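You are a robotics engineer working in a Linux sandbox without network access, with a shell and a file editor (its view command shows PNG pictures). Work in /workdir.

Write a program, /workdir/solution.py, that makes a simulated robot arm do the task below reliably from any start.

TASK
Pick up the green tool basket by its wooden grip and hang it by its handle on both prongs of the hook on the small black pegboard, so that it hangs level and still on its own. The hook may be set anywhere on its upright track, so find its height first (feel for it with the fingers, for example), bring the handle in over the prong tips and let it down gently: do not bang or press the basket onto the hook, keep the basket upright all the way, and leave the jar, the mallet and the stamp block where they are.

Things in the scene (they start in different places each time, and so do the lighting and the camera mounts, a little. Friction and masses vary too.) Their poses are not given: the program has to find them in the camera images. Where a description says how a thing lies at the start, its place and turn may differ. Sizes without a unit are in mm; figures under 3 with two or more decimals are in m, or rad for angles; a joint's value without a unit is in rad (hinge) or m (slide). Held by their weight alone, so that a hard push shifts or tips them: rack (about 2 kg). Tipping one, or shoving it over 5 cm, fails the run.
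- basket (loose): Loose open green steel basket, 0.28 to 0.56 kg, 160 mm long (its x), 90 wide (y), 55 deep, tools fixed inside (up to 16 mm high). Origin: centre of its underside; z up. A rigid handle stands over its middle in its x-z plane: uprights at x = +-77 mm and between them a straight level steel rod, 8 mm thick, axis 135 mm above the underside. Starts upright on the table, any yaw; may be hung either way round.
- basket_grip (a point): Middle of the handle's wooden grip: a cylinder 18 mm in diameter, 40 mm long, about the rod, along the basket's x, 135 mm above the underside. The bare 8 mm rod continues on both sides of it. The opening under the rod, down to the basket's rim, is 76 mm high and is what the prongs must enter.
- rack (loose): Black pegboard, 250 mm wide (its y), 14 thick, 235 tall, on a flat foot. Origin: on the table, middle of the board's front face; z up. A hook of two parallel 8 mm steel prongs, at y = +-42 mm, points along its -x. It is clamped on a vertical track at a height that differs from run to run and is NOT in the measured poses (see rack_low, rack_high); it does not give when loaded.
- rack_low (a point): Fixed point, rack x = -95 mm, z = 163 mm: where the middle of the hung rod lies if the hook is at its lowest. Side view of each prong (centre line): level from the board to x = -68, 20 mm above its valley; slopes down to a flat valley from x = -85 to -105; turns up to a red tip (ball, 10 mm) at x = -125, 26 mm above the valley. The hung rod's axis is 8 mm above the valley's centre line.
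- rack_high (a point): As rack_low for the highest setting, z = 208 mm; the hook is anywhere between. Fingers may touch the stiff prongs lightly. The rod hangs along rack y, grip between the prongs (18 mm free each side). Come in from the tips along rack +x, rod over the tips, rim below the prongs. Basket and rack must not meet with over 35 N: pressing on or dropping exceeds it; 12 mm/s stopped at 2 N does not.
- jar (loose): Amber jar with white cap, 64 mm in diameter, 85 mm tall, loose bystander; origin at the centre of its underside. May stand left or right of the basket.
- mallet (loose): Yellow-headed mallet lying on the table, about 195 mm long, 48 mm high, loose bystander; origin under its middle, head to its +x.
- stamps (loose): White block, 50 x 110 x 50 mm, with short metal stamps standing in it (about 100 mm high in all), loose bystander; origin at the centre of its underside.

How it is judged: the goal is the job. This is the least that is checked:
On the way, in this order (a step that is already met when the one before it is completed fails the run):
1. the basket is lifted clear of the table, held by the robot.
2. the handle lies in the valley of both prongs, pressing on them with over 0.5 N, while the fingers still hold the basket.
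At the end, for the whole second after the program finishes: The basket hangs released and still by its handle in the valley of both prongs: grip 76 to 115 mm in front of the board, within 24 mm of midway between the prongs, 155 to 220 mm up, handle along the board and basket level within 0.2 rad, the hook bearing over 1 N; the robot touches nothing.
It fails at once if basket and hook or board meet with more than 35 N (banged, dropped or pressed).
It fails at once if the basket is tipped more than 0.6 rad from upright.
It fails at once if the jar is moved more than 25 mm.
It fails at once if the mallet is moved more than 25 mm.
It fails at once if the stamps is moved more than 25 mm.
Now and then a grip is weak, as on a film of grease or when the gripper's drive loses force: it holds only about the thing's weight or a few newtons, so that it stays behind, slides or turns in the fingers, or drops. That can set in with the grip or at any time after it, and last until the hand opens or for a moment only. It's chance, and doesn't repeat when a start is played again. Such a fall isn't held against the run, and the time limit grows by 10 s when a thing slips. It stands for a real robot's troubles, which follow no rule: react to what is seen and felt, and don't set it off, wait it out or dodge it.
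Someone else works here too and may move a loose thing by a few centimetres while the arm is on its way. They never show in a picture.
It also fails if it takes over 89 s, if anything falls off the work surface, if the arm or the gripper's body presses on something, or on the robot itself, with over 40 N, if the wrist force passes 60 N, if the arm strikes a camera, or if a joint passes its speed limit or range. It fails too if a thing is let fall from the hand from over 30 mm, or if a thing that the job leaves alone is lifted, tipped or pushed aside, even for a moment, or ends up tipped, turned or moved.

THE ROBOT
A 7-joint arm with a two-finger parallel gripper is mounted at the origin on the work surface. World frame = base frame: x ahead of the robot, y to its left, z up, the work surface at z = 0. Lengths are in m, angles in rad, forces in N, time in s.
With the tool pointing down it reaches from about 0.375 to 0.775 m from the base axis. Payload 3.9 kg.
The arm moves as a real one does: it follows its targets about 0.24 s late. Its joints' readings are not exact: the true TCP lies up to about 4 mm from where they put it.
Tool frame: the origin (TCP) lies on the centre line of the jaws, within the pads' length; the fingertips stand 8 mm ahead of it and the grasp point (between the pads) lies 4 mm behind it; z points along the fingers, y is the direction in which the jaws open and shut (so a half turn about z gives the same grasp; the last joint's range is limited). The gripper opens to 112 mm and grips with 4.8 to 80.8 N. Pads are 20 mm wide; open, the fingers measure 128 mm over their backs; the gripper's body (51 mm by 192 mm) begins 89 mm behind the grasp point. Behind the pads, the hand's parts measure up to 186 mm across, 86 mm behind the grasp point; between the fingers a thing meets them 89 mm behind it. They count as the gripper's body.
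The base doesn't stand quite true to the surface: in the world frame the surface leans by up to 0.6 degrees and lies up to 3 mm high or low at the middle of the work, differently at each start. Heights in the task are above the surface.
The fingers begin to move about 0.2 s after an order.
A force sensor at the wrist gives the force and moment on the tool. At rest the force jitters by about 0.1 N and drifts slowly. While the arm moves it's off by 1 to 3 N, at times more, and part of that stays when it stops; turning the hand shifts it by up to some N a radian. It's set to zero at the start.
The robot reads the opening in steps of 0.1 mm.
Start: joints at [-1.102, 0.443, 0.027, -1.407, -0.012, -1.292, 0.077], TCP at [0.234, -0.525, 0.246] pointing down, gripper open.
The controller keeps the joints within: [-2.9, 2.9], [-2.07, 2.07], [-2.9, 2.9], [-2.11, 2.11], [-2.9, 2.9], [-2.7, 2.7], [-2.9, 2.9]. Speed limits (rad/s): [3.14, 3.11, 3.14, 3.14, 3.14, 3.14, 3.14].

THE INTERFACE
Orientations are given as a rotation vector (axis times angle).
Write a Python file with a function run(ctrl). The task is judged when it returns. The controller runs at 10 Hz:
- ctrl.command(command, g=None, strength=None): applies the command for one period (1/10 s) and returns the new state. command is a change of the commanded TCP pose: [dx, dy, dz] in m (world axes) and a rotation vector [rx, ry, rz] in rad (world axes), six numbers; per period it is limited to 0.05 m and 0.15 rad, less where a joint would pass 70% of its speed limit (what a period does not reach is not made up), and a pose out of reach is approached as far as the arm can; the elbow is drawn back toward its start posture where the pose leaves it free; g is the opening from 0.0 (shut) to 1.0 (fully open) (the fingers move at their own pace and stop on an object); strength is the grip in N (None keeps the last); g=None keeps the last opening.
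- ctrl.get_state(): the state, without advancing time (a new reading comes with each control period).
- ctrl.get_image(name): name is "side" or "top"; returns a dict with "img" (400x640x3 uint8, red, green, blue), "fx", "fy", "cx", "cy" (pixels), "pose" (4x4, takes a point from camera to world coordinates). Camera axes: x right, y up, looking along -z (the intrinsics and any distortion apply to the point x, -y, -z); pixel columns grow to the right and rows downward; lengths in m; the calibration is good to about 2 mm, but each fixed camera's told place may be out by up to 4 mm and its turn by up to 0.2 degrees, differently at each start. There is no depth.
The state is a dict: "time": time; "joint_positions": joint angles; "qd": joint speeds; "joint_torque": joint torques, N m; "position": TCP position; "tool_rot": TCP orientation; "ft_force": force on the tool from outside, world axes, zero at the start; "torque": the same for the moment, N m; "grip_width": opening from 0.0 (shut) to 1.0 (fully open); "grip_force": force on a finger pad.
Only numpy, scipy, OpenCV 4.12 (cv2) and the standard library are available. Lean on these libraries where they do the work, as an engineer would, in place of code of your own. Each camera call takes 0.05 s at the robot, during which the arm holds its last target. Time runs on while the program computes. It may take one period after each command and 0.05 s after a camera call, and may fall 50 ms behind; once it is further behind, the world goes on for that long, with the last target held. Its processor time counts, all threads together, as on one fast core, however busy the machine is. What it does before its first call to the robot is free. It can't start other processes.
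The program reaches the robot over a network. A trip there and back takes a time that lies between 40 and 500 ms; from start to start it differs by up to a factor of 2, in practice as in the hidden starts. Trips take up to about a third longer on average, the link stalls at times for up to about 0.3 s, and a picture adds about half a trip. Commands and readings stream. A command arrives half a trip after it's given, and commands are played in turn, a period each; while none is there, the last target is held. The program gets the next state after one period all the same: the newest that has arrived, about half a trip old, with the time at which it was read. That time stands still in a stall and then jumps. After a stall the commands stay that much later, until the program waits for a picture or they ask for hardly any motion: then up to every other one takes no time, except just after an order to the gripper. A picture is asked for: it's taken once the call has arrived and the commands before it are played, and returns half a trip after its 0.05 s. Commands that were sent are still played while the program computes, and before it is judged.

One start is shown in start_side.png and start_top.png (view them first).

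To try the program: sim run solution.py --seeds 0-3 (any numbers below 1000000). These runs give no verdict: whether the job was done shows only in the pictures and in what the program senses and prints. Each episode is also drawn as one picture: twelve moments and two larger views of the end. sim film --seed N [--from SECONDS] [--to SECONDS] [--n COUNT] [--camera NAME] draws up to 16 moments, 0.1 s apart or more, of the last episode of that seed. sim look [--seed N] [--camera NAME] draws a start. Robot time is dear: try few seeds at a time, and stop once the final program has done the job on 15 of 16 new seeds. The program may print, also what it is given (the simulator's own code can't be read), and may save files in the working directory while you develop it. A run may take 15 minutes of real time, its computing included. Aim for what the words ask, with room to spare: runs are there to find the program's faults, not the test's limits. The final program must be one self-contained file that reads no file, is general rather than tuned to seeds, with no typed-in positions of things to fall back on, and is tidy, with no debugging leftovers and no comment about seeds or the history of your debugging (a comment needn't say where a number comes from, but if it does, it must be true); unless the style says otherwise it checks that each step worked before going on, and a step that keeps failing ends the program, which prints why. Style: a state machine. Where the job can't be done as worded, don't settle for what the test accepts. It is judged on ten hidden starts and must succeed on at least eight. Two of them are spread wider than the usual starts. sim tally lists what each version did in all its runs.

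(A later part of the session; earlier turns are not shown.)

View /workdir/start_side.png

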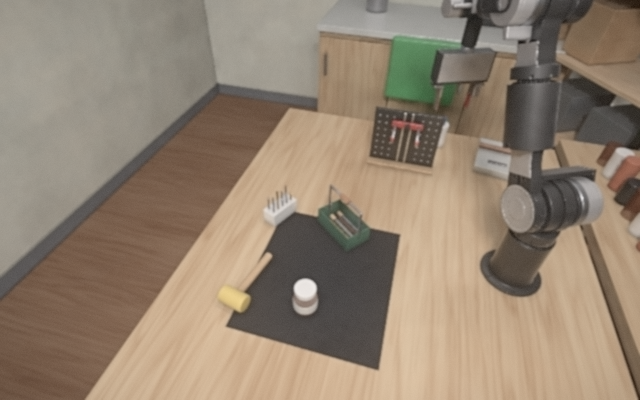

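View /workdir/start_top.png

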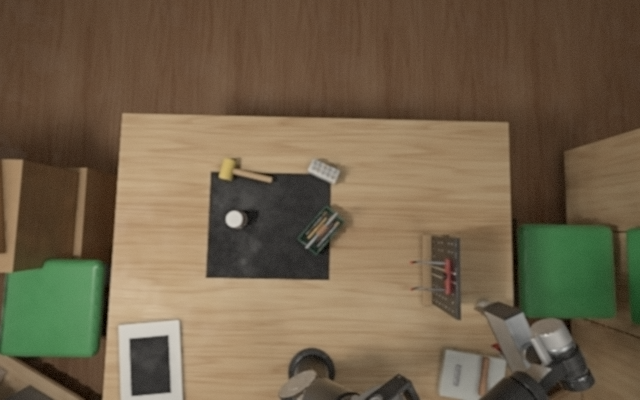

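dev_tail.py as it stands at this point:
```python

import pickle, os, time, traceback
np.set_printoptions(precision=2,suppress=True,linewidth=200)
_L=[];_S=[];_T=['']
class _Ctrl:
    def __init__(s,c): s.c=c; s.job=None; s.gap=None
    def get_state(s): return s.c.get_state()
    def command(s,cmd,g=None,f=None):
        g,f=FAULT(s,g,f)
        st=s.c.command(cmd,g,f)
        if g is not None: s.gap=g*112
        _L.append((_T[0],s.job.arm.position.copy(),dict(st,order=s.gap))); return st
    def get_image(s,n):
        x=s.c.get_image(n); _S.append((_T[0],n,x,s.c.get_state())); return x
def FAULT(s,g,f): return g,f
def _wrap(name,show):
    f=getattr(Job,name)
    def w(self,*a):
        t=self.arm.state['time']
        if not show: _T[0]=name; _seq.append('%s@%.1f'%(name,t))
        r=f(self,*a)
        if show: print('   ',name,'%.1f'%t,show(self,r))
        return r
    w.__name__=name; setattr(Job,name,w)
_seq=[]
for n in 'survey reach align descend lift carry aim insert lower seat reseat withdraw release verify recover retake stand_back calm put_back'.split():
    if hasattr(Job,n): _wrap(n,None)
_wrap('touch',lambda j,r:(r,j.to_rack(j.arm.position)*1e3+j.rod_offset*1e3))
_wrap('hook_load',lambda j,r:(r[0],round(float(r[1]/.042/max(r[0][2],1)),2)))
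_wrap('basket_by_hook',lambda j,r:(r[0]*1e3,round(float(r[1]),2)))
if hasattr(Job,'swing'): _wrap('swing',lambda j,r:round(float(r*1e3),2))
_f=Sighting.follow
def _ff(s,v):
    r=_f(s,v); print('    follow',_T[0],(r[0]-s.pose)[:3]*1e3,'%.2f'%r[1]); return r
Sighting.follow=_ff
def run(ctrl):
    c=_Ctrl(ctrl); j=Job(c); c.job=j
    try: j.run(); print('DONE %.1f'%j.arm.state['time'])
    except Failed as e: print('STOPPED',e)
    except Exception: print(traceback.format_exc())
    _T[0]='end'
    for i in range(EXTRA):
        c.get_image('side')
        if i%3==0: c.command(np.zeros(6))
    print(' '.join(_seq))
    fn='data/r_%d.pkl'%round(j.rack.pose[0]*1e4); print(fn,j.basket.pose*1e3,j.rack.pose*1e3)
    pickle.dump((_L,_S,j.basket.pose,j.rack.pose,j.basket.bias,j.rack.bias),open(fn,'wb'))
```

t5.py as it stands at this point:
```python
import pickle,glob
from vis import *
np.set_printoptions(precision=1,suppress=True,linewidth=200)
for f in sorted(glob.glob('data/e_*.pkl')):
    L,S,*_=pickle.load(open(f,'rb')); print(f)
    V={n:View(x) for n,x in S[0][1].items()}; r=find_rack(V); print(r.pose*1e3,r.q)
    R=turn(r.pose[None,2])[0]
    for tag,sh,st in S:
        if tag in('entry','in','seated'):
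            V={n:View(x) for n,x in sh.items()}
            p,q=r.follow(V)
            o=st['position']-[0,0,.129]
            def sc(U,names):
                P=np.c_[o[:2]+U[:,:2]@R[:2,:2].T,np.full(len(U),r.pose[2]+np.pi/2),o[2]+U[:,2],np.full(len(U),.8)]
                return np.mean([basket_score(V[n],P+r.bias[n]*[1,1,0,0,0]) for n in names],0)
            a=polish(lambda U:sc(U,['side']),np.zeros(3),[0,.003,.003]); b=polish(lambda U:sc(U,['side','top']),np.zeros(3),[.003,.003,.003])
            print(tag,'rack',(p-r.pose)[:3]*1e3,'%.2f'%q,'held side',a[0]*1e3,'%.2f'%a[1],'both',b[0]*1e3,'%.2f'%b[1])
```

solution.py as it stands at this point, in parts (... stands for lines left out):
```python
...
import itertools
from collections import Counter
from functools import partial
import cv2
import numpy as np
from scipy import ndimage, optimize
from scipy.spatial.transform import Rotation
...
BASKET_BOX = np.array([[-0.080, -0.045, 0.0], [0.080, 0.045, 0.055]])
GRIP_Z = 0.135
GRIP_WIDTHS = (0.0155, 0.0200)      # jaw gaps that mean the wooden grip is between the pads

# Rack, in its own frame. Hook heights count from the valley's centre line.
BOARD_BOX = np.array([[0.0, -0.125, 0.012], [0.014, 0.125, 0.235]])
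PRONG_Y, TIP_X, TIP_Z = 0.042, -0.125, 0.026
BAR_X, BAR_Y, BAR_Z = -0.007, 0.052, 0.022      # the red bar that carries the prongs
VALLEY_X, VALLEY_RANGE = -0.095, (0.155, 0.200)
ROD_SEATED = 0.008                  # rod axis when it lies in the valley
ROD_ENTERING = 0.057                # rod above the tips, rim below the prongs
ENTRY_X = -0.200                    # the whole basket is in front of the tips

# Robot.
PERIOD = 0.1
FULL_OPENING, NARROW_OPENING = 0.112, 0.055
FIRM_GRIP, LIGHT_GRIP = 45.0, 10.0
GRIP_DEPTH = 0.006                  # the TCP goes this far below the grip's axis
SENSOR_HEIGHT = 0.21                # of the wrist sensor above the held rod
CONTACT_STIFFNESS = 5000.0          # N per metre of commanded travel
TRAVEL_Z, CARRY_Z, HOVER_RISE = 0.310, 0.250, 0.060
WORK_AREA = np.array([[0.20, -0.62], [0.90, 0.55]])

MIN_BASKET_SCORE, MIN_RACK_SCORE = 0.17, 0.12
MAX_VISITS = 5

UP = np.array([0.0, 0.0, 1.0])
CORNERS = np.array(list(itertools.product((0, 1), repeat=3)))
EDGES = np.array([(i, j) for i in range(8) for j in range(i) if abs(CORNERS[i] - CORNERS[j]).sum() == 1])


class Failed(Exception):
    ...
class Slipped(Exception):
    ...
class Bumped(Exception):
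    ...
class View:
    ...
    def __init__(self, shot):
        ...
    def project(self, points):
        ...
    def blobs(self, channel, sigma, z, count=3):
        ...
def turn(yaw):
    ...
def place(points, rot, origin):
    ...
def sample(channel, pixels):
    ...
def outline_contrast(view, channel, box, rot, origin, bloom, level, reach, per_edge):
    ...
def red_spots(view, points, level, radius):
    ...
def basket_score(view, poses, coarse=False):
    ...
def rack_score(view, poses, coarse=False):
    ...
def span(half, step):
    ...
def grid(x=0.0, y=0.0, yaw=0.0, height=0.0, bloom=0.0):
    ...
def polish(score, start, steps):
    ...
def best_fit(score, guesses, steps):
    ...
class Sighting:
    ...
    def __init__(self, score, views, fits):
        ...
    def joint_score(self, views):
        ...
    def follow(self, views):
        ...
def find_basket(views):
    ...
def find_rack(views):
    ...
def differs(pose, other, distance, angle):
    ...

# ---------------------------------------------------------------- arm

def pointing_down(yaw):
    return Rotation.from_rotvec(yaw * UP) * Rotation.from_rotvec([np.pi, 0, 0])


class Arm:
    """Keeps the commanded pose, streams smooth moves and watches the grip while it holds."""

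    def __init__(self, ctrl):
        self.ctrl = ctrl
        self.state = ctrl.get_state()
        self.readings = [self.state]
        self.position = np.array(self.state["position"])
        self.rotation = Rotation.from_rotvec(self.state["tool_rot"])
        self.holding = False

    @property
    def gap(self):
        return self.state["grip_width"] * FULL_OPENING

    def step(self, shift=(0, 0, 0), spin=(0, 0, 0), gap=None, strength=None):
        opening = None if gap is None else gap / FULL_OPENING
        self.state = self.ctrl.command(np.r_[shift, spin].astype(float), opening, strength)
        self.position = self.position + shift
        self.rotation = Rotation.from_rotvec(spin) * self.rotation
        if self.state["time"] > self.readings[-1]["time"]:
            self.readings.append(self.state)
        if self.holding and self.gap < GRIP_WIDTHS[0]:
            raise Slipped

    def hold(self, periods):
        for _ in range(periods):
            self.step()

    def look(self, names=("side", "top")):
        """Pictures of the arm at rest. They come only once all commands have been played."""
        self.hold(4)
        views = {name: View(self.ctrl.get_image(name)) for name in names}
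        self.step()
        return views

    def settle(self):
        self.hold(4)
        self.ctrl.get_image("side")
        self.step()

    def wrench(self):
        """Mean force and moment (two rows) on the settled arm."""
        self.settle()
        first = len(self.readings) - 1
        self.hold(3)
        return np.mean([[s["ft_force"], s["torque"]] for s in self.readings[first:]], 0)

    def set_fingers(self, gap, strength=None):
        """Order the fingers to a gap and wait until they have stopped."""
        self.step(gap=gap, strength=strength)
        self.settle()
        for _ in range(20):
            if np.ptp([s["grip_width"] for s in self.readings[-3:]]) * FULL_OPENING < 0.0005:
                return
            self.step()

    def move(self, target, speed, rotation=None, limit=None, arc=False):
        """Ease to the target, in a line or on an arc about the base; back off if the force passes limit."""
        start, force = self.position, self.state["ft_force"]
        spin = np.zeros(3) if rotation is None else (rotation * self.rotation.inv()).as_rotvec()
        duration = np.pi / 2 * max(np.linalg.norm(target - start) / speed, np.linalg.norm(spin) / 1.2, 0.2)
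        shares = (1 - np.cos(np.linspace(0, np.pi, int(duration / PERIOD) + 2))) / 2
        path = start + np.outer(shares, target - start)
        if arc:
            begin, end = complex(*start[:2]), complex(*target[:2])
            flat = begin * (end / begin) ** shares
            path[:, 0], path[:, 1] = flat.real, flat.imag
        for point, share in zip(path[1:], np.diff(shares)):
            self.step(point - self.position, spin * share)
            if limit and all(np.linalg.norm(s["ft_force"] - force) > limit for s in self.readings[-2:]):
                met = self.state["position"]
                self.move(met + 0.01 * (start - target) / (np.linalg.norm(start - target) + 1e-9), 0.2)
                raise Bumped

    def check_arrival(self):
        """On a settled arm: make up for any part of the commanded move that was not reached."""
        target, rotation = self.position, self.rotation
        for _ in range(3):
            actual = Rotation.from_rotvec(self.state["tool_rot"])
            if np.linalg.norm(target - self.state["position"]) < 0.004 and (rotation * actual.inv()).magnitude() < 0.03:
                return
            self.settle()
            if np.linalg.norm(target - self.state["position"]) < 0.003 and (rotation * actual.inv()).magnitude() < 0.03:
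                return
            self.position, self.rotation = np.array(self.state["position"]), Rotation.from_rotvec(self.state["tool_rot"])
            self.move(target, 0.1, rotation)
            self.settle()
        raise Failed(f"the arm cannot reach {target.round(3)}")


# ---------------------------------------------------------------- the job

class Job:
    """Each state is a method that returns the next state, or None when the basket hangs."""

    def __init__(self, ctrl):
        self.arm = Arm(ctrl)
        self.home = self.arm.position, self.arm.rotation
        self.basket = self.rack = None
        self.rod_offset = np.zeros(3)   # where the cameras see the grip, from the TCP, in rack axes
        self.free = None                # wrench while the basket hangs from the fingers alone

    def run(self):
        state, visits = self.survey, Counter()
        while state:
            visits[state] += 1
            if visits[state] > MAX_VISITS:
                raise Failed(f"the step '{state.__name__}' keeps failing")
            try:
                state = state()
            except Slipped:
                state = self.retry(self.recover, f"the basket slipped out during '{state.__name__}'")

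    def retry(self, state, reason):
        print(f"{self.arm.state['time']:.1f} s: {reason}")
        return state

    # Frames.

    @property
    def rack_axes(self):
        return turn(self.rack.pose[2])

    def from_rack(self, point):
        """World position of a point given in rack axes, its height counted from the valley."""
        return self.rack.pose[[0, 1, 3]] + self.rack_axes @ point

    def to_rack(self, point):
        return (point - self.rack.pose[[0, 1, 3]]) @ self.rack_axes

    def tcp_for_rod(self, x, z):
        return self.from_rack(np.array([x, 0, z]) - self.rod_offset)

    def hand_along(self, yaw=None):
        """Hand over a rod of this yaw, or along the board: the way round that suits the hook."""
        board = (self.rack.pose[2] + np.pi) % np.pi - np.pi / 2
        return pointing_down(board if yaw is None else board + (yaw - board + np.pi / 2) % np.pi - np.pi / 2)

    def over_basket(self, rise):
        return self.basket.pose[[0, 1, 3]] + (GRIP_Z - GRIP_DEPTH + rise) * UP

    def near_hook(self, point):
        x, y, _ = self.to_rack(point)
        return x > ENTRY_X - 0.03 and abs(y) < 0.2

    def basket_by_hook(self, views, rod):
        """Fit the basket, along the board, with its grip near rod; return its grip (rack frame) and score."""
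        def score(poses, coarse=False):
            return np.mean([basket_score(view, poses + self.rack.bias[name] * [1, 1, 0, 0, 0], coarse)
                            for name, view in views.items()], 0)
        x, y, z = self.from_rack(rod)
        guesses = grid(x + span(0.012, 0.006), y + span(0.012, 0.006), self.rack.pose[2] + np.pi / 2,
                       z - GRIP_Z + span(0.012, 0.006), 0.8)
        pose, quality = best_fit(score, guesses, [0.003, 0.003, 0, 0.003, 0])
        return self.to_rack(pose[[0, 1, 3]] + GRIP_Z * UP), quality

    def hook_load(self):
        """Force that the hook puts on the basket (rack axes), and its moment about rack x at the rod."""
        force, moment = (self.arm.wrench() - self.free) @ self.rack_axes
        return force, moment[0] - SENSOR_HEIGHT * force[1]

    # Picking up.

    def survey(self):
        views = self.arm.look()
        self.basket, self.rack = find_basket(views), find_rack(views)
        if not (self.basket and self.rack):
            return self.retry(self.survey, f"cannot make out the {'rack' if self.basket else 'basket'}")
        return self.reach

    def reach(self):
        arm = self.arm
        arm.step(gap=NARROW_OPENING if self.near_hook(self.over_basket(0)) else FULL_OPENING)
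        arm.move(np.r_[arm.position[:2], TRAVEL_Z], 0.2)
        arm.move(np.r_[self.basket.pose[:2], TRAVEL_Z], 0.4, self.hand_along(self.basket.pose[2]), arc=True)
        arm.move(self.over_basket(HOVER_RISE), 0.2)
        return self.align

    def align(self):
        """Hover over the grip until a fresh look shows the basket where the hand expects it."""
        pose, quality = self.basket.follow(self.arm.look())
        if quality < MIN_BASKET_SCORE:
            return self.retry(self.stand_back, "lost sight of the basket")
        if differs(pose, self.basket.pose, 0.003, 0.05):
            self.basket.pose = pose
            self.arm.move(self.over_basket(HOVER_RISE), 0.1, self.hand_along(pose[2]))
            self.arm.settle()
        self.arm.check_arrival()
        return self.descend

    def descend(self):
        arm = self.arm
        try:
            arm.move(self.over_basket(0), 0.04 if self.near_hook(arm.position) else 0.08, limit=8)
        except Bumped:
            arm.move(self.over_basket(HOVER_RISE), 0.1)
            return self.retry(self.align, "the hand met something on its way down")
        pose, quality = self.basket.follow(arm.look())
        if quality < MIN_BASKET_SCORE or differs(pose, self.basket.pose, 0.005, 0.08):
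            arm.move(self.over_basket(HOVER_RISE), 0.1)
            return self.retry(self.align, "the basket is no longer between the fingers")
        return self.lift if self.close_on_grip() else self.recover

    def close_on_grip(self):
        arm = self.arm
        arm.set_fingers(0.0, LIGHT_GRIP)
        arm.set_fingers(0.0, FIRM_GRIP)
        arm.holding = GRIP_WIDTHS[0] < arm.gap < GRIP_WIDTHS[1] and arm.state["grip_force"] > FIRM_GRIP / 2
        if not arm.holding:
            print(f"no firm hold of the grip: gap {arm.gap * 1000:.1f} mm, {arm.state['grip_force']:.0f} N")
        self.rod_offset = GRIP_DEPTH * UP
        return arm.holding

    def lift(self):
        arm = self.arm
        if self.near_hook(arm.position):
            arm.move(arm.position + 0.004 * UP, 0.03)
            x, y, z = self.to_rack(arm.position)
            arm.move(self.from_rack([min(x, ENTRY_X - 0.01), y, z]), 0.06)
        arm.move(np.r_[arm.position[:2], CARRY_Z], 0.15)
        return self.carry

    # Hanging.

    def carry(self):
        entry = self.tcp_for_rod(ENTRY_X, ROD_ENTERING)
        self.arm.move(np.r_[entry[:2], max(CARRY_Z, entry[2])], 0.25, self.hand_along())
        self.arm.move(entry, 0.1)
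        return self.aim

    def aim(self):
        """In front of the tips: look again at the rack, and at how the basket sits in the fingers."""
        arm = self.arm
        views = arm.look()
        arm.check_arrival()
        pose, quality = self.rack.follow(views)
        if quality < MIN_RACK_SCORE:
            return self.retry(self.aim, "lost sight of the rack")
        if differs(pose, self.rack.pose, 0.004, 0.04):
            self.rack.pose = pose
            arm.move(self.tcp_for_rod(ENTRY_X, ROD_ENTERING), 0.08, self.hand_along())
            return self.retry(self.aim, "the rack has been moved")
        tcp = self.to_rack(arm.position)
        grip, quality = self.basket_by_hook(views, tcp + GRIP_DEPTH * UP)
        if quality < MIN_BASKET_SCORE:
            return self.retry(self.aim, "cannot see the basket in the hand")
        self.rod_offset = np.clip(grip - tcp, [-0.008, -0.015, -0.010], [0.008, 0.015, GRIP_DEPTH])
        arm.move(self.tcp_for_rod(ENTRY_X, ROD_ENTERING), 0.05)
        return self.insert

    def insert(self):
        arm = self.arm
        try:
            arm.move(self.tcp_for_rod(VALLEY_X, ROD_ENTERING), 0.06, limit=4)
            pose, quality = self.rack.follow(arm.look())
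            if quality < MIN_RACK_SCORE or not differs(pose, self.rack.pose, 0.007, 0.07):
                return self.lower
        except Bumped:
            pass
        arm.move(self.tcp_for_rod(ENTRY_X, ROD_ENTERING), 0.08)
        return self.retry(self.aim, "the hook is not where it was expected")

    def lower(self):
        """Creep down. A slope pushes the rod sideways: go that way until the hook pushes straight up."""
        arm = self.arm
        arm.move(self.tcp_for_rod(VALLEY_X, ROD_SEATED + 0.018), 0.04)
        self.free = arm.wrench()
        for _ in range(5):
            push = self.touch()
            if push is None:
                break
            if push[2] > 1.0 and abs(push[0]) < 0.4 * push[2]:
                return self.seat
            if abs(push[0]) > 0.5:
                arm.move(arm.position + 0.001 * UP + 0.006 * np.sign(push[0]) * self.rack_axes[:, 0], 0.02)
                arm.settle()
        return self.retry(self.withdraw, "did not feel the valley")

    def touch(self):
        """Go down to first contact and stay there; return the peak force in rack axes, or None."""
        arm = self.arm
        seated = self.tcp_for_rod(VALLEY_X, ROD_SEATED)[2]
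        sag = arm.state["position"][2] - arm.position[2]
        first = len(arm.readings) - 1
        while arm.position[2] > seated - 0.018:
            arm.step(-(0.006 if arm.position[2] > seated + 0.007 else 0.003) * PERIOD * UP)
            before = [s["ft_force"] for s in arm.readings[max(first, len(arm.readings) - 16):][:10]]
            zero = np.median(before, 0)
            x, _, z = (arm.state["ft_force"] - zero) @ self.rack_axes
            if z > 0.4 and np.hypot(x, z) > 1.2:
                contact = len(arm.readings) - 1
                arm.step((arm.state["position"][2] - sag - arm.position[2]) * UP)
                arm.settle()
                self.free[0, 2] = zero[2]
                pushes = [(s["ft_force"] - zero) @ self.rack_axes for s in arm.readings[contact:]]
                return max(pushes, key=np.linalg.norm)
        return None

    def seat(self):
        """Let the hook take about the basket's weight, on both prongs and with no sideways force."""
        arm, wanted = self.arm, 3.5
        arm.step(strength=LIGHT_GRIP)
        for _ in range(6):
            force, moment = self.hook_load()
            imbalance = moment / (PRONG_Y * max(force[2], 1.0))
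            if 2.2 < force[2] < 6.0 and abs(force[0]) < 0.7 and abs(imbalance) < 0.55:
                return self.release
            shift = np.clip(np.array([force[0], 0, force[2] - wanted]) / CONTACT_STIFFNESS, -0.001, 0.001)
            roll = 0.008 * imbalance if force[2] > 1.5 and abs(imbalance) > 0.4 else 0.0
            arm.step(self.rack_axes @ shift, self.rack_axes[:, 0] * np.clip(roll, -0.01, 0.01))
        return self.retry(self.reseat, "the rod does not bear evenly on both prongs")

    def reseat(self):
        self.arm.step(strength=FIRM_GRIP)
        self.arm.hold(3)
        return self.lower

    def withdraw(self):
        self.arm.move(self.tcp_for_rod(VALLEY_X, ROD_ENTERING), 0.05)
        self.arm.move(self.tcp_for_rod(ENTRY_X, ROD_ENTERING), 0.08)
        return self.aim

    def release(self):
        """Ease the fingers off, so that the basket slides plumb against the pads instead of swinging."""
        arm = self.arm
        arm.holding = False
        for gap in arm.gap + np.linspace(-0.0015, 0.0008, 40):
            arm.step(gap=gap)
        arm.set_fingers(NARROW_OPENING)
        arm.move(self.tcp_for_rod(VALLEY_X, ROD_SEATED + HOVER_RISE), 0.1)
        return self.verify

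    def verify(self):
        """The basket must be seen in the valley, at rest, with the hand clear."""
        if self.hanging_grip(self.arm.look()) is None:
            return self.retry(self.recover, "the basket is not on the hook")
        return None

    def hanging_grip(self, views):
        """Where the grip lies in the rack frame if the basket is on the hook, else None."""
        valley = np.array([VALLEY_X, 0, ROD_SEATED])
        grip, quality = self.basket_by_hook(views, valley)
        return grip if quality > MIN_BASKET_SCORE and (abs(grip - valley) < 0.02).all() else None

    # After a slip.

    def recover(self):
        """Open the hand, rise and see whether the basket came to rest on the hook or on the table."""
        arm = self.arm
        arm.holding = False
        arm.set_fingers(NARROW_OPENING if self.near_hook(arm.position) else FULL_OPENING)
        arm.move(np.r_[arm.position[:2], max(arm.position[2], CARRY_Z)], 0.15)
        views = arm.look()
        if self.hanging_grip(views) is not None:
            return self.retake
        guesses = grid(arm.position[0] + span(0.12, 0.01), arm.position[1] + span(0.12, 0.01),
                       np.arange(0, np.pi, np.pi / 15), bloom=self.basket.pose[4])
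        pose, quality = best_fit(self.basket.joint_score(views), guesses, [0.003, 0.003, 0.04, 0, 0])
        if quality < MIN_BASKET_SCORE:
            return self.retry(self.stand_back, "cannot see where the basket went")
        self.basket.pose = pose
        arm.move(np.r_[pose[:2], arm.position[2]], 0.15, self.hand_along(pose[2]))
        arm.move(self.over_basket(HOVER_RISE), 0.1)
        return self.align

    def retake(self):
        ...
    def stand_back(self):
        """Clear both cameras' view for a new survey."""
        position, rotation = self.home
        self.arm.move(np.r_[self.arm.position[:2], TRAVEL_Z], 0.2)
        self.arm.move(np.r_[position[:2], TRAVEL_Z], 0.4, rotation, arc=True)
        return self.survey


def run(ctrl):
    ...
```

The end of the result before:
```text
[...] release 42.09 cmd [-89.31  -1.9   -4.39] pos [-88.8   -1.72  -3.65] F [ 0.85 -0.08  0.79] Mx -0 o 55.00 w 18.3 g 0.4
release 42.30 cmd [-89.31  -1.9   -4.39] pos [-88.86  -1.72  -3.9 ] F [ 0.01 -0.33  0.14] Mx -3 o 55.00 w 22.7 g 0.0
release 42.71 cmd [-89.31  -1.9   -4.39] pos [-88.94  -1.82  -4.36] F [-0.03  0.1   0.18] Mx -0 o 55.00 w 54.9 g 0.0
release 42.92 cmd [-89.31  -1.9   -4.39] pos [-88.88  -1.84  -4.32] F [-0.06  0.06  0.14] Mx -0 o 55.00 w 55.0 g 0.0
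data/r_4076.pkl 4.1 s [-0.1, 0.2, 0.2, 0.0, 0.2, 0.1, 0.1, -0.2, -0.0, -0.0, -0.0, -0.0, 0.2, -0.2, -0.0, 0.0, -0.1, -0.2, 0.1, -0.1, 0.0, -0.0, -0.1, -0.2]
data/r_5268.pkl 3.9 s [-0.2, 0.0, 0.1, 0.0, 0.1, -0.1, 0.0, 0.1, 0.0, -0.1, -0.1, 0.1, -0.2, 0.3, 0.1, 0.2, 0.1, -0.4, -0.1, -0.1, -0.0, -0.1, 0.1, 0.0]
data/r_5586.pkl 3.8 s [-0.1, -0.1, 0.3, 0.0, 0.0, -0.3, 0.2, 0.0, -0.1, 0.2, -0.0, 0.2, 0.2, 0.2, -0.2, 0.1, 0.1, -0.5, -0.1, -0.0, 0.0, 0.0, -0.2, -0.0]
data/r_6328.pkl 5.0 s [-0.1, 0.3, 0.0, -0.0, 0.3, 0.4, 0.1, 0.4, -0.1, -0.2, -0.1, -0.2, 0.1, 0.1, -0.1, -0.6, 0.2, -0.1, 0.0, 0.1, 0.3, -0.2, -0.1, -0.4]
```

```bash
cd /workdir; python3 - <<'E'
s=open('solution.py').read()
def rep(a,b,c=1):
    global s
    assert s.count(a)>=1,a
    s=s.replace(a,b)
def between(a,b,new):
    global s
    i=s.index(a); j=s.index(b,i); s=s[:i]+new+s[j:]
rep("FIRM_GRIP, LIGHT_GRIP = 45.0, 10.0","FIRM_GRIP, LIGHT_GRIP = 45.0, 14.0")
rep("CONTACT_STIFFNESS = 5000.0          # N per metre of commanded travel\n","")
rep("TRAVEL_Z, CARRY_Z, HOVER_RISE = 0.310, 0.250, 0.060","TRAVEL_Z = 0.310                    # fingers clear the board\nABOVE_HOOK_Z = 0.265                # fingers clear the prongs at any setting\nCARRY_Z = 0.252                     # the basket clears the bystanders\nHOVER_RISE = 0.060")
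rep("MAX_VISITS = 5","SIGHT_BIAS_X = 0.003                # the cameras put the held rod this much too near the board\nMAX_SWING = 0.0005                  # scatter of the hanging basket's apparent height\nMAX_VISITS = 6\nDEADLINE = 84.0")
rep('''class Arm:''','''def yaw_of(rotation):
    x, y, _ = rotation.as_matrix()[:, 0]
    return np.arctan2(y, x)


def nearest_turn(yaw, to):
    """Of the yaws half a turn apart, which all give the same grasp, the one nearest to another."""
    return to + (yaw - to + np.pi / 2) % np.pi - np.pi / 2


class Arm:''')
rep('''    def step(self, shift''','''    @property
    def yaw(self):
        return yaw_of(self.rotation)

    def step(self, shift''')
between("    def move(self","# ---------------------------------------------------------------- the job",'''    def move(self, target, speed, yaw=None, limit=None, arc=False):
        """Ease to the target, in a line or on an arc about the base; back off if the force passes limit."""
        start, start_rotation, force = self.position, self.rotation, self.state["ft_force"]
        spin = 0.0 if yaw is None else yaw - self.yaw
        tilt = np.zeros(3) if yaw is None else (pointing_down(self.yaw) * start_rotation.inv()).as_rotvec()
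        distance = np.linalg.norm(target - start)
        duration = np.pi / 2 * max(distance / speed, abs(spin) / 1.2, 0.2)
        shares = (1 - np.cos(np.linspace(0, np.pi, int(duration / PERIOD) + 2)[1:])) / 2
        path = start + np.outer(shares, target - start)
        if arc:
            begin, end = complex(*start[:2]), complex(*target[:2])
            flat = begin * (end / begin) ** shares
            path[:, 0], path[:, 1] = flat.real, flat.imag
        for point, share in zip(path, shares):
            rotation = Rotation.from_rotvec(share * spin * UP) * Rotation.from_rotvec(share * tilt) * start_rotation
            self.step(point - self.position, (rotation * self.rotation.inv()).as_rotvec())
            if limit and all(np.linalg.norm(s["ft_force"] - force) > limit for s in self.readings[-2:]):
                self.move(self.state["position"] + 0.01 * (start - target) / (distance + 1e-9), 0.2)
                raise Bumped

    def arrived(self):
        turn_left = self.rotation * Rotation.from_rotvec(self.state["tool_rot"]).inv()
        return np.linalg.norm(self.position - self.state["position"]) < 0.004 and turn_left.magnitude() < 0.03

    def finish_move(self):
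        """Wait for the arm to arrive, and make up for any part of the move that it did not reach."""
        target, yaw = self.position, self.yaw
        for _ in range(3):
            if not self.arrived():
                self.settle()
            if self.arrived():
                return
            self.position = np.array(self.state["position"])
            self.rotation = Rotation.from_rotvec(self.state["tool_rot"])
            self.move(target, 0.1, yaw)
        raise Failed(f"the arm cannot reach {target.round(3)}")


''')
rep("arm.check_arrival()","arm.finish_move()")
rep("self.home = self.arm.position, self.arm.rotation","self.home = self.arm.position, self.arm.yaw")
rep("position, rotation = self.home","position, yaw = self.home")
rep("0.4, rotation, arc=True","0.4, yaw, arc=True")
between("    def hand_along","    def over_basket",'''    @property
    def hanging_yaw(self):
        return nearest_turn(self.rack.pose[2] + np.pi / 2, 0.0)

    @property
    def grasping_yaw(self):
        """The way round that keeps the last joint well inside its range, here and at the hook."""
        x, y, yaw = self.basket.pose[:3]
        return nearest_turn(yaw, (self.hanging_yaw + np.arctan2(y, x)) / 2)

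''')
between("    def over_basket","    def near_hook",'''    @property
    def grasp_point(self):
        return np.r_[self.basket.pose[:2], GRIP_Z - GRIP_DEPTH]

    @property
    def hover_point(self):
        point = self.grasp_point
        return np.r_[point[:2], ABOVE_HOOK_Z if self.near_hook(point) else point[2] + HOVER_RISE]

''')
rep("self.over_basket(0)","self.grasp_point"); rep("self.over_basket(HOVER_RISE)","self.hover_point")
rep("self.hand_along(self.basket.pose[2])","self.grasping_yaw")
rep("self.arm.move(self.hover_point, 0.1, self.hand_along(pose[2]))\n            self.arm.settle()","self.arm.move(self.hover_point, 0.1, nearest_turn(pose[2], self.arm.yaw))")
rep("self.hand_along(pose[2])","self.grasping_yaw"); rep("self.hand_along()","self.hanging_yaw")
rep("max(arm.position[2], CARRY_Z)], 0.15)","max(arm.position[2], ABOVE_HOOK_Z)], 0.15)")
rep("0.04 if self.near_hook(arm.position) else 0.08","0.06 if self.near_hook(arm.position) else 0.08")
rep("x + span(0.012, 0.006), y + span(0.012, 0.006)","x + span(0.018, 0.006), y + span(0.018, 0.006)")
rep("return self.to_rack(pose[[0, 1, 3]] + GRIP_Z * UP), quality","return self.to_rack(pose[[0, 1, 3]]) + [-SIGHT_BIAS_X, 0, GRIP_Z], quality")
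rep("[-0.008, -0.015, -0.010], [0.008, 0.015, GRIP_DEPTH]","[-0.012, -0.022, -0.010], [0.008, 0.022, GRIP_DEPTH]")
between("    def hook_load","    # Picking up",'''    def hook_load(self):
        """The hook's upward force on the basket, and how it is shared: 0 evenly, +-1 all on one prong."""
        recent = np.array([[s["ft_force"], s["torque"]] for s in self.arm.readings[-4:]])
        forces, moments = ((recent - self.free) @ self.rack_axes).transpose(1, 0, 2)
        roll_moment = np.mean(moments[:, 0] - SENSOR_HEIGHT * forces[:, 1])
        return forces[:, 2].min(), roll_moment / (PRONG_Y * max(forces[:, 2].mean(), 1.0))

''')
rep("""        arm.move(self.tcp_for_rod(VALLEY_X, ROD_SEATED + 0.018), 0.04)
""","""        arm.step(strength=LIGHT_GRIP)
        arm.move(self.tcp_for_rod(VALLEY_X, ROD_SEATED + 0.016), 0.04)
""")
rep("0.006 if arm.position[2] > seated + 0.007 else 0.003","0.006 if arm.position[2] > seated + 0.006 else 0.0025")
between("    def seat","    def withdraw",'''    def seat(self):
        """Keep hold until the hook is felt to bear the basket, on both prongs."""
        arm = self.arm
        for _ in range(40):
            load, imbalance = self.hook_load()
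            if load > 2.0 and abs(imbalance) < 0.5:
                return self.release
            if load > 2.0:
                arm.step(spin=0.001 * np.sign(imbalance) * self.rack_axes[:, 0])
            else:
                arm.step(-0.0001 * UP * (arm.state["ft_force"][2] - self.free[0, 2] < 2.0))
        return self.retry(self.lower, "the rod does not bear evenly on both prongs")

''')
rep("""    def withdraw(self):
""","""    def withdraw(self):
        self.arm.step(strength=FIRM_GRIP)
""")
rep("arm.gap + np.linspace(-0.0015, 0.0008, 40)","arm.gap + np.r_[np.linspace(-0.0005, 0.0007, 24), np.linspace(0.0008, 0.003, 10)]")
between("    def verify","    def hanging_grip",'''    def verify(self):
        """The basket must be seen in the valley and at rest, with the hand clear."""
        grip = self.hanging_grip(self.arm.look())
        if grip is None:
            return self.retry(self.recover, "the basket is not on the hook")
        while self.swing(grip) > MAX_SWING:
            if self.arm.state["time"] > DEADLINE:
                raise Failed("the basket is on the hook but still swings")
        return None

    def swing(self, grip):
        """Scatter of the basket's apparent height over some unevenly timed side pictures."""
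        x, y, z = self.from_rack(grip)
        pose, heights = np.array([x, y, self.hanging_yaw, z - GRIP_Z, 0.8]), []
        for pause in (1, 2, 1, 3, 1, 1):
            score = partial(basket_score, View(self.arm.ctrl.get_image("side")))
            if not heights:
                pose, _ = best_fit(score, pose + grid(span(0.009, 0.003), height=span(0.009, 0.003)), [0.003, 0, 0.02, 0.003, 0.3])
            heights.append(polish(score, pose, [0, 0, 0, 0.002, 0])[0][3])
            self.arm.hold(pause)
        return np.std(heights)

''')
open('solution.py','w').write(s)
s=open('dev_tail.py').read()
s=s.replace("_wrap('hook_load',lambda j,r:(r[0],round(float(r[1]/.042/max(r[0][2],1)),2)))","""_h=Job.hook_load;_hl=[]
def _hh(j):
    r=_h(j); _hl.append('%.1f/%.2f'%r); return r
Job.hook_load=_hh""").replace("print(' '.join(_seq))","print(' '.join(_seq)); print('    loads',len(_hl),_hl[-3:], 'max hook Fz %.1f'%max([0]+[s['ft_force'][2]-j.free[0,2] for t,p,s in _L if t in ('lower','seat','release') and j.free is not None]))")
s=s.replace("    follow',_T[0]","    follow',_T[0]")
open('dev_tail.py','w').write(s)
E
rm data/r_*; (cat solution.py dev_tail.py; echo EXTRA=0) > dev.py; sim run dev.py --seeds 5-12 | grep -v drawn
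```

```text
seed 5: ran (37.48 s, 0.38 s of it while the program computed)
  peaks (forces smoothed over 0.04 s; joint_speed as a share of its limit): {'wrist_N': 6.11, 'joint_speed': 0.22}
  printed:
        follow align [-0.05  0.35 -0.58] 0.55
        follow descend [-0.21  0.61  1.91] 0.50
        follow aim [-0.01  0.37  0.74] 0.34
        basket_by_hook 14.6 (array([-208.82,   -0.28,   62.96]), 0.45)
        follow insert [-0.5   0.47 11.11] 0.28
        touch 21.1 (array([-0.08, -0.73,  3.86]), array([-95.  ,   0.  ,   3.31]))
        basket_by_hook 34.4 (array([-92.75,   1.36,   6.19]), 0.41)
        swing 34.4 0.23
    DONE 36.1
    survey@0.0 reach@0.8 align@5.6 descend@6.3 lift@10.4 carry@11.7 aim@13.9 insert@15.1 lower@18.7 seat@28.1 release@28.1 verify@33.5
        loads 1 ['3.7/0.24'] max hook Fz 5.7
    data/r_4347.pkl [ 437.23  141.4  2861.56    0.   1182.81] [  434.72  -288.   -1701.     158.62  -193.66]
seed 6: ran (39.35 s, 0.33 s of it while the program computed)
  peaks (forces smoothed over 0.04 s; joint_speed as a share of its limit): {'wrist_N': 4.1, 'joint_speed': 0.21}
  printed:
        follow align [ 0.47 -0.08  2.56] 0.46
        follow descend [ 0.21 -0.18 -1.85] 0.43
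        follow aim [ 0.08  0.02 -7.99] 0.31
        basket_by_hook 16.2 (array([-202.88,    0.06,   58.27]), 0.39)
        follow insert [-0.46 -0.57 -1.44] 0.32
        touch 22.9 (array([-0.36, -0.94,  5.07]), array([-95.  ,   0.  ,   4.28]))
        basket_by_hook 36.1 (array([-91.53,   2.54,   3.11]), 0.37)
        swing 36.1 0.0
    DONE 38.0
    survey@0.0 reach@0.8 align@6.2 descend@7.1 lift@11.2 carry@12.5 aim@15.3 insert@16.7 lower@20.6 seat@29.7 release@29.7 verify@35.3
        loads 1 ['4.9/-0.07'] max hook Fz 5.1
    data/r_5054.pkl [458.92 293.2   58.83   0.   806.03] [  505.38  -272.89 -1640.92   201.39  -282.87]
seed 7: ran (42.55 s, 0.38 s of it while the program computed)
  peaks (forces smoothed over 0.04 s; joint_speed as a share of its limit): {'wrist_N': 5.43, 'joint_speed': 0.21}
  printed:
        follow align [-0.34  0.08  4.52] 0.30
        follow descend [ 0.14 -0.74  4.07] 0.29
        follow aim [-0.17  0.38 -1.47] 0.27
        basket_by_hook 17.9 (array([-203.34,    1.04,   62.78]), 0.29)
        follow insert [-0.05 -0.21 -6.44] 0.23
        touch 24.4 (array([-0.23, -0.88,  5.5 ]), array([-95.  ,   0.  ,  -0.36]))
        basket_by_hook 39.3 (array([-91.18,   3.97,  -0.4 ]), 0.28)
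        swing 39.3 0.08
    DONE 41.2
    survey@0.0 reach@0.8 align@6.6 descend@7.4 lift@11.8 carry@13.2 aim@17.1 insert@18.4 lower@22.0 seat@33.0 release@33.0 verify@38.5
        loads 1 ['5.2/0.19'] max hook Fz 5.5
    data/r_5359.pkl [ 504.93  389.1  2813.05    0.    653.58] [  535.87  -337.46 -1734.73   171.19  -192.97]
seed 8: ran (38.24 s, 0.36 s of it while the program computed)
  peaks (forces smoothed over 0.04 s; joint_speed as a share of its limit): {'wrist_N': 4.65, 'joint_speed': 0.24}; upsets: ['basket was moved 16 mm at 6.4 s']
  printed:
        follow align [ 9.3  12.28 -9.75] 0.30
        follow descend [-0.37 -1.17  1.56] 0.29
        follow aim [-0.05  1.98 -0.84] 0.33
        basket_by_hook 16.4 (array([-203.73,    0.6 ,   59.27]), 0.2)
        follow insert [ 0.19 -0.04  0.84] 0.29
        touch 22.8 (array([-1.17, -0.95,  7.38]), array([-95. ,  -0. ,   5.6]))
        basket_by_hook 35.2 (array([-92.07,  -1.49,   5.75]), 0.23)
        swing 35.2 0.28
    DONE 36.9
    survey@0.0 reach@0.7 align@6.0 descend@8.0 lift@12.2 carry@13.5 aim@15.5 insert@16.8 lower@20.5 seat@29.1 release@29.1 verify@34.5
        loads 1 ['7.3/0.02'] max hook Fz 7.4
    data/r_4915.pkl [ 487.36   34.2  1350.27    0.   1095.45] [  491.51  -307.11 -1396.17   196.38  -256.2 ]
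seed 9: ran (38.66 s, 0.37 s of it while the program computed)
  peaks (forces smoothed over 0.04 s; joint_speed as a share of its limit): {'wrist_N': 6.47, 'joint_speed': 0.24}; upsets: ['basket was moved 22 mm at 6.5 s']
  printed:
        follow align [-19.35 -11.39  -3.68] 0.54
        follow descend [-0.23  0.18  1.15] 0.46
        follow aim [-0.33  0.04  8.57] 0.21
        basket_by_hook 18.1 (array([-204.72,    6.56,   53.77]), 0.45)
        follow insert [0.17 0.29 7.32] 0.20
        touch 24.6 (array([-1.01, -0.77,  5.21]), array([-95.  ,   0.  ,   9.43]))
        basket_by_hook 35.4 (array([-96.34,  -0.54,   7.25]), 0.48)
        swing 35.4 0.16
    DONE 37.3
    survey@0.0 reach@0.7 align@6.4 descend@8.2 lift@12.3 carry@13.6 aim@17.3 insert@18.6 lower@22.2 seat@29.2 release@29.2 verify@34.6
        loads 1 ['5.1/0.11'] max hook Fz 5.5
    data/r_4640.pkl [ 541.63  312.41 2790.3     0.    746.34] [  464.05  -393.4  -1405.07   184.85  -212.5 ]
seed 10: ran (37.95 s, 0.38 s of it while the program computed)
  peaks (forces smoothed over 0.04 s; joint_speed as a share of its limit): {'wrist_N': 4.39, 'joint_speed': 0.41}
  printed:
        follow align [-0.09 -0.06  1.08] 0.39
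        follow descend [ 0.19  0.02 -0.57] 0.40
        follow aim [ 0.06  0.6  -2.9 ] 0.27
        basket_by_hook 15.2 (array([-204.92,    1.74,   60.9 ]), 0.29)
        follow insert [-1.12  1.01 -4.25] 0.22
        touch 21.6 (array([-0.6 , -0.48,  4.24]), array([-95.  ,  -0.  ,   3.51]))
        basket_by_hook 34.9 (array([-93.46,   1.61,   3.45]), 0.36)
        swing 34.9 0.26
    DONE 36.6
    survey@0.0 reach@0.8 align@5.3 descend@6.2 lift@10.3 carry@11.6 aim@14.4 insert@15.7 lower@19.3 seat@28.6 release@28.6 verify@34.1
        loads 1 ['4.0/0.02'] max hook Fz 4.2
    data/r_4825.pkl [ 422.36   99.1  1697.85    0.   1020.93] [  482.49  -455.88 -1783.47   179.15  -312.76]
seed 11: ran (38.55 s, 0.41 s of it while the program computed)
  peaks (forces smoothed over 0.04 s; joint_speed as a share of its limit): {'wrist_N': 5.16, 'joint_speed': 0.37}
  printed:
        follow align [-1.21  0.61 -4.34] 0.29
        follow descend [-1.16 -0.35  0.87] 0.29
        follow aim [-0.13  0.33 -4.82] 0.25
        basket_by_hook 14.9 (array([-197.38,    0.06,   55.4 ]), 0.24)
        follow insert [0.54 0.78 4.33] 0.24
        touch 21.4 (array([-0.47, -0.96,  4.1 ]), array([-95.  ,  -0.  ,   1.52]))
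        basket_by_hook 35.4 (array([-100.34,    2.52,    1.2 ]), 0.28)
        swing 35.4 0.0
    DONE 37.2
    survey@0.0 reach@0.8 align@5.5 descend@6.3 lift@10.4 carry@11.7 aim@14.0 insert@15.4 lower@19.0 seat@29.1 release@29.1 verify@34.5
        loads 1 ['3.8/0.16'] max hook Fz 4.8
    data/r_3932.pkl [ 497.49   87.87 2130.38    0.   1042.99] [  393.2   -362.27 -1851.53   166.88  -411.52]
seed 12: ran (38.5 s, 0.43 s of it while the program computed)
  peaks (forces smoothed over 0.04 s; joint_speed as a share of its limit): {'wrist_N': 6.38, 'joint_speed': 0.19}
  printed:
        follow align [-0.01  0.88 10.97] 0.42
        follow descend [-0.12  0.5   2.97] 0.38
        follow aim [-0.81  0.94 -9.99] 0.23
        basket_by_hook 16.0 (array([-205.79,   -2.89,   60.24]), 0.3)
        follow insert [-0.1  -2.05 -9.54] 0.23
        touch 22.4 (array([-0.23, -0.76,  4.06]), array([-95.  ,   0.  ,   4.07]))
        basket_by_hook 35.4 (array([-93.68,   1.42,   1.45]), 0.29)
        swing 35.4 0.3
    DONE 37.1
    survey@0.0 reach@0.7 align@6.3 descend@7.2 lift@11.3 carry@12.6 aim@15.2 insert@16.5 lower@20.1 seat@29.1 release@29.1 verify@34.6
        loads 1 ['3.7/-0.19'] max hook Fz 5.6
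    data/r_5659.pkl [644.4  249.56 643.33   0.   964.01] [  565.92  -289.18 -1761.52   176.04  -318.85]
8 run
```

```bash
cd /workdir; python3 - <<'E'
s=open('solution.py').read()
def rep(a,b,c=1):
    global s
    assert s.count(a)>=1,a
    s=s.replace(a,b)
def between(a,b,new):
    global s
    i=s.index(a); j=s.index(b,i); s=s[:i]+new+s[j:]
between("    def swing","    def hanging_grip",'''    def swing(self, grip):
        """Scatter, in pixels, of the basket's place in some unevenly timed side pictures."""
        greys = []
        for pause in (1, 2, 1, 3, 1, 1):
            shot = self.arm.ctrl.get_image("side")
            greys.append(cv2.cvtColor(shot["img"], cv2.COLOR_RGB2GRAY))
            self.arm.hold(pause)
        middle = self.from_rack(grip) + (BASKET_BOX[:, 2].mean() - GRIP_Z) * UP
        pixel = np.float32([View(shot).project(middle)])
        track = [cv2.calcOpticalFlowPyrLK(greys[0], grey, pixel, None, winSize=(31, 17), maxLevel=0)[0] for grey in greys]
        return np.std(track, 0)[0, 1]

''')
rep("MAX_SWING = 0.0005                  # scatter of the hanging basket's apparent height","MAX_SWING = 0.1                     # pixels")
rep("ROD_ENTERING = 0.057 ","ROD_ENTERING = 0.054 ")
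rep("seated - 0.018","seated - 0.020"); rep("seated + 0.006 else","seated + 0.004 else")
rep("MIN_BASKET_SCORE, MIN_RACK_SCORE = 0.17, 0.12","MIN_BASKET_SCORE, MIN_RACK_SCORE = 0.12, 0.12")
between("    def hanging_grip","    # After a slip",'''    def hanging_grip(self, views):
        """Where the grip lies in the rack frame if the basket is on the hook, else None."""
        valley = np.array([VALLEY_X, 0, ROD_SEATED])
        grip, quality = self.basket_by_hook(views, valley)
        in_valley = (abs(grip - valley) < [0.020, 0.024, 0.020]).all()
        if in_valley and quality > max(MIN_BASKET_SCORE, self.basket_on_table(views)[1]):
            return grip
        return None

''')
rep('''    def hook_load(self):''','''    def basket_on_table(self, views):
        """Fit the basket standing on the table somewhere below the hand; return its pose and score."""
        x, y, _ = self.arm.position
        guesses = grid(x + span(0.12, 0.01), y + span(0.12, 0.01), np.arange(0, np.pi, np.pi / 15), 0, self.basket.pose[4])
        return best_fit(self.basket.joint_score(views), guesses, [0.003, 0.003, 0.04, 0, 0])

    def hook_load(self):''')
between("        guesses = grid(arm.position[0]","        if quality < MIN_BASKET_SCORE:\n            return self.retry(self.stand_back, \"cannot see where","        pose, quality = self.basket_on_table(views)\n")
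open('solution.py','w').write(s)
s=open('dev_tail.py').read()
s=s.replace("if hasattr(Job,'swing'): _wrap('swing',lambda j,r:round(float(r*1e3),2))","_wrap('swing',lambda j,r:round(float(r),3))\n_wrap('basket_on_table',lambda j,r:(r[0][:3]*1e3,round(float(r[1]),2)))")
open('dev_tail.py','w').write(s)
E
python3 - <<'E'
import pickle,glob
from solution import *
for f in sorted(glob.glob('data/e_*.pkl')):
    L,S,b,r,*_=pickle.load(open(f,'rb')); sh=[x[1]['side'] for x in S if x[0].startswith('end')]
    g=[cv2.cvtColor(x['img'],cv2.COLOR_RGB2GRAY) for x in sh]
    px=np.float32([View(sh[0]).project(np.r_[r[:2]-.095*np.array([np.cos(r[2]),np.sin(r[2])]),r[3]-.1])])
    print(f,np.std([cv2.calcOpticalFlowPyrLK(g[0],x,px,None,winSize=(31,17),maxLevel=0)[0] for x in g],0))
E
mk(){ (cat solution.py dev_tail.py; cat <<E
EXTRA=0
_k=[0]
def FAULT(s,g,f):
    j=s.job
    if _k[0]==0 and j.rack is not None and j.arm.holding and ($2): _k[0]=1; print('    inject at',j.arm.state['time'],j.to_rack(j.arm.position)*1e3)
    if _k[0]: _k[0]+=1
    if 1<_k[0]<8: return 0.0185/0.112,f
    if _k[0]==8 and g is None and _T[0]!='recover': return 0.0,f
    return g,f
E
) > $1; }
mk fa.py "_T[0]=='carry' and j.to_rack(j.arm.position)[0]>-0.36"
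mk fb.py "_T[0]=='lower'"
mk fc.py "_T[0]=='insert' and j.to_rack(j.arm.position)[0]>-0.16"
mk fd.py "_T[0]=='lift'"
sim run fa.py --seeds 13; sim run fb.py --seeds 14; sim run fc.py --seeds 15; sim run fd.py --seeds 16
```

```text
data/e_4729.pkl [[0.57225823 0.48570767]]
data/e_5488.pkl [[0.08945347 0.10125203]]
data/e_6804.pkl [[0.0228223  0.01450305]]
seed 13: ran (81.48 s, 1.0 s of it while the program computed)
  peaks (forces smoothed over 0.04 s; joint_speed as a share of its limit): {'wrist_N': 12.86, 'joint_speed': 0.19}; upsets: ['basket was moved 32 mm at 5.5 s']
  printed:
        follow align [-19.27 -27.33  -8.17] 0.48
        follow descend [0.6  1.19 7.71] 0.49
    12.9 s: the basket slipped out during 'lift'
        basket_by_hook 16.1 (array([-85.09,  12.77,  28.65]), 0.04)
        basket_on_table 16.1 (array([569.01, 155.05, 355.78]), 0.49)
        follow align [0.45 1.05 2.81] 0.52
        follow descend [-0.21  1.03 -5.97] 0.49
    no firm hold of the grip: gap 17.7 mm, 12 N
        basket_by_hook 26.5 (array([-93.1 ,  -1.46,  31.93]), 0.03)
        basket_on_table 26.5 (array([567.37, 158.63, 360.35]), 0.5)
        follow align [0.79 0.41 3.04] 0.52
        follow descend [-0.07  0.77 -1.06] 0.50
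    33.8 s: the basket slipped out during 'lift'
        basket_by_hook 37.0 (array([-86.71,  11.49,  28.18]), 0.04)
        basket_on_table 37.0 (array([565.11, 162.46, 371.94]), 0.49)
        follow align [0.81 0.5  5.75] 0.53
        follow descend [ 0.49  0.34 -7.23] 0.48
        inject at 45.8583 [-358.92    1.47   93.33]
    46.9 s: the basket slipped out during 'carry'
        basket_by_hook 49.1 (array([-72.62,  -0.03,  19.03]), 0.02)
        basket_on_table 49.1 (array([500.81,  -6.02,  47.29]), 0.55)
        follow align [-0.01 -1.57 -4.66] 0.54
        follow descend [  0.25  -0.95 -11.61] 0.53
        follow aim [ 0.74  0.38 -1.5 ] 0.28
        basket_by_hook 60.0 (array([-207.01,    0.39,   54.88]), 0.46)
        follow insert [-0.7   0.57  7.17] 0.24
        touch 66.5 (array([-0.53, -0.83,  5.29]), array([-95.  ,  -0.  ,   5.77]))
        basket_by_hook 78.2 (array([-94.27,   1.45,   6.46]), 0.42)
        basket_on_table 78.2 (array([ 507.16, -277.14, -106.85]), 0.35)
        swing 78.2 0.02
    DONE 80.1
    survey@0.0 reach@0.8 align@5.9 descend@8.0 lift@12.2 recover@12.9 align@17.8 descend@18.7 recover@22.8 align@28.2 descend@29.0 lift@33.1 recover@33.8 align@38.7 descend@39.4 lift@43.7 carry@45.0 recover@46.9 align@51.7 descend@52.5 lift@56.2 carry@57.5 aim@59.1 insert@60.4 lower@64.0 seat@72.0 release@72.0 verify@77.4
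        loads 1 ['5.2/-0.04'] max hook Fz 5.7
    data/r_4921.pkl [500.81  -6.02  47.29   0.   913.07] [  492.11  -325.72 -1713.74   158.67  -198.06]
seed 13 drawn, picture: /workdir/pics/film_28_13.png
1 run
seed 14: ran (44.88 s, 0.74 s of it while the program computed)
  peaks (forces smoothed over 0.04 s; joint_speed as a share of its limit): {'wrist_N': 5.22, 'joint_speed': 0.2}
  printed:
        follow align [ 0.45  0.23 -6.53] 0.30
        follow descend [-0.42  0.41  8.28] 0.24
        follow aim [0.2  0.34 2.68] 0.30
        basket_by_hook 16.8 (array([-207.73,    2.89,   55.75]), 0.26)
        follow insert [-0.23  0.68  8.9 ] 0.30
        inject at 20.8083 [-87.27  -2.89  48.  ]
    21.8 s: the basket slipped out during 'lower'
        basket_by_hook 24.2 (array([-84.57,   3.63,   6.73]), 0.22)
        basket_on_table 24.2 (array([ 424.96, -242.68,  315.28]), 0.17)
        basket_by_hook 25.1 (array([-95.82,   3.9 ,   8.52]), 0.22)
        basket_on_table 25.1 (array([ 426.51, -238.87,  245.03]), 0.21)
        touch 31.0 (array([-1.24, -0.79,  8.24]), array([-95.  ,  -0.  ,   8.06]))
        basket_by_hook 41.7 (array([-91.17,  -2.03,   2.98]), 0.24)
        basket_on_table 41.7 (array([ 417.64, -239.84,  266.94]), 0.23)
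        swing 41.7 0.014
    DONE 43.5
    survey@0.0 reach@0.7 align@6.5 descend@7.3 lift@11.3 carry@12.6 aim@16.0 insert@17.2 lower@20.8 recover@21.8 retake@24.2 lower@29.3 seat@35.6 release@35.6 verify@41.0
        loads 1 ['7.8/-0.06'] max hook Fz 8.2
    data/r_4389.pkl [ 440.01  410.46 1000.74    0.    444.82] [  438.91  -256.18 -1351.15   187.82  -275.41]
seed 14 drawn, picture: /workdir/pics/film_29_14.png
1 run
seed 15: stopped at 7.12 s: the program stopped with an error, or used up its computing time (7.12 s, 1.77 s of it while the program computed)
  peaks (forces smoothed over 0.04 s; joint_speed as a share of its limit): {'wrist_N': 0.14, 'joint_speed': 0.0}
  printed:
    Traceback (most recent call last):
      File "/workdir/fc.py", line 741, in run
        fn='data/r_%d.pkl'%round(j.rack.pose[0]*1e4); print(fn,j.basket.pose*1e3,j.rack.pose*1e3)
                                 ^^^^^^^^^^^
    AttributeError: 'NoneType' object has no attribute 'pose'
    0.8 s: cannot make out the rack
    2.0 s: cannot make out the rack
    3.2 s: cannot make out the rack
    4.4 s: cannot make out the rack
    5.7 s: cannot make out the rack
    7.1 s: cannot make out the rack
    STOPPED the step 'survey' keeps failing
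    survey@0.0 survey@0.8 survey@2.0 survey@3.2 survey@4.4 survey@5.7
        loads 0 [] max hook Fz 0.0
seed 15 drawn, picture: /workdir/pics/film_30_15.png
1 run
seed 16: ran (68.15 s, 0.8 s of it while the program computed)
  peaks (forces smoothed over 0.04 s; joint_speed as a share of its limit): {'wrist_N': 5.37, 'joint_speed': 0.18}; upsets: ['basket was moved 20 mm at 6.0 s']
  printed:
        follow align [18.85 -3.81 -7.76] 0.40
        follow descend [ 0.78 -0.59 -6.28] 0.37
    no firm hold of the grip: gap 17.5 mm, 15 N
        basket_by_hook 16.0 (array([-63.24,  12.16,  24.77]), 0.04)
        basket_on_table 16.0 (array([ 634.96,  252.62, 1314.13]), 0.43)
        follow align [0.24 1.19 1.94] 0.40
        follow descend [ 0.21 -0.58 11.66] 0.37
        inject at 22.7583 [-715.71   13.03  -61.5 ]
    23.8 s: the basket slipped out during 'lift'
        basket_by_hook 26.6 (array([-62.08,  14.62,  23.88]), 0.04)
        basket_on_table 26.6 (array([ 635.01,  252.71, 1306.45]), 0.44)
        follow align [0.26 0.17 3.36] 0.41
        follow descend [ 0.55 -0.21  9.57] 0.37
        follow aim [-0.47  2.13 14.27] 0.30
        basket_by_hook 39.3 (array([-193.49,    5.23,   47.78]), 0.26)
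        follow insert [ 0.98  0.82 13.6 ] 0.21
        touch 45.9 (array([1.46, 0.04, 1.73]), array([-95.  ,  -0.  ,   1.68]))
        touch 54.3 (array([-0.01, -0.85,  4.28]), array([-89.  ,   0.  ,  -4.36]))
        basket_by_hook 64.8 (array([-93.36,   1.69,  -3.91]), 0.38)
        basket_on_table 64.8 (array([ 572.67, -457.76,  -43.5 ]), 0.26)
        swing 64.8 0.017
    DONE 66.8
    survey@0.0 reach@0.8 align@6.3 descend@8.2 recover@12.3 align@17.8 descend@18.6 lift@22.8 recover@23.8 align@28.3 descend@29.1 lift@33.3 carry@34.6 aim@38.3 insert@39.8 lower@43.4 seat@58.3 release@58.3 verify@63.9
        loads 1 ['4.0/0.33'] max hook Fz 5.2
    data/r_5472.pkl [ 635.01  252.71 1306.45    0.   1070.93] [  547.21  -457.81 -1675.49   190.5   -871.95]
seed 16 drawn, picture: /workdir/pics/film_31_16.png
1 run
```

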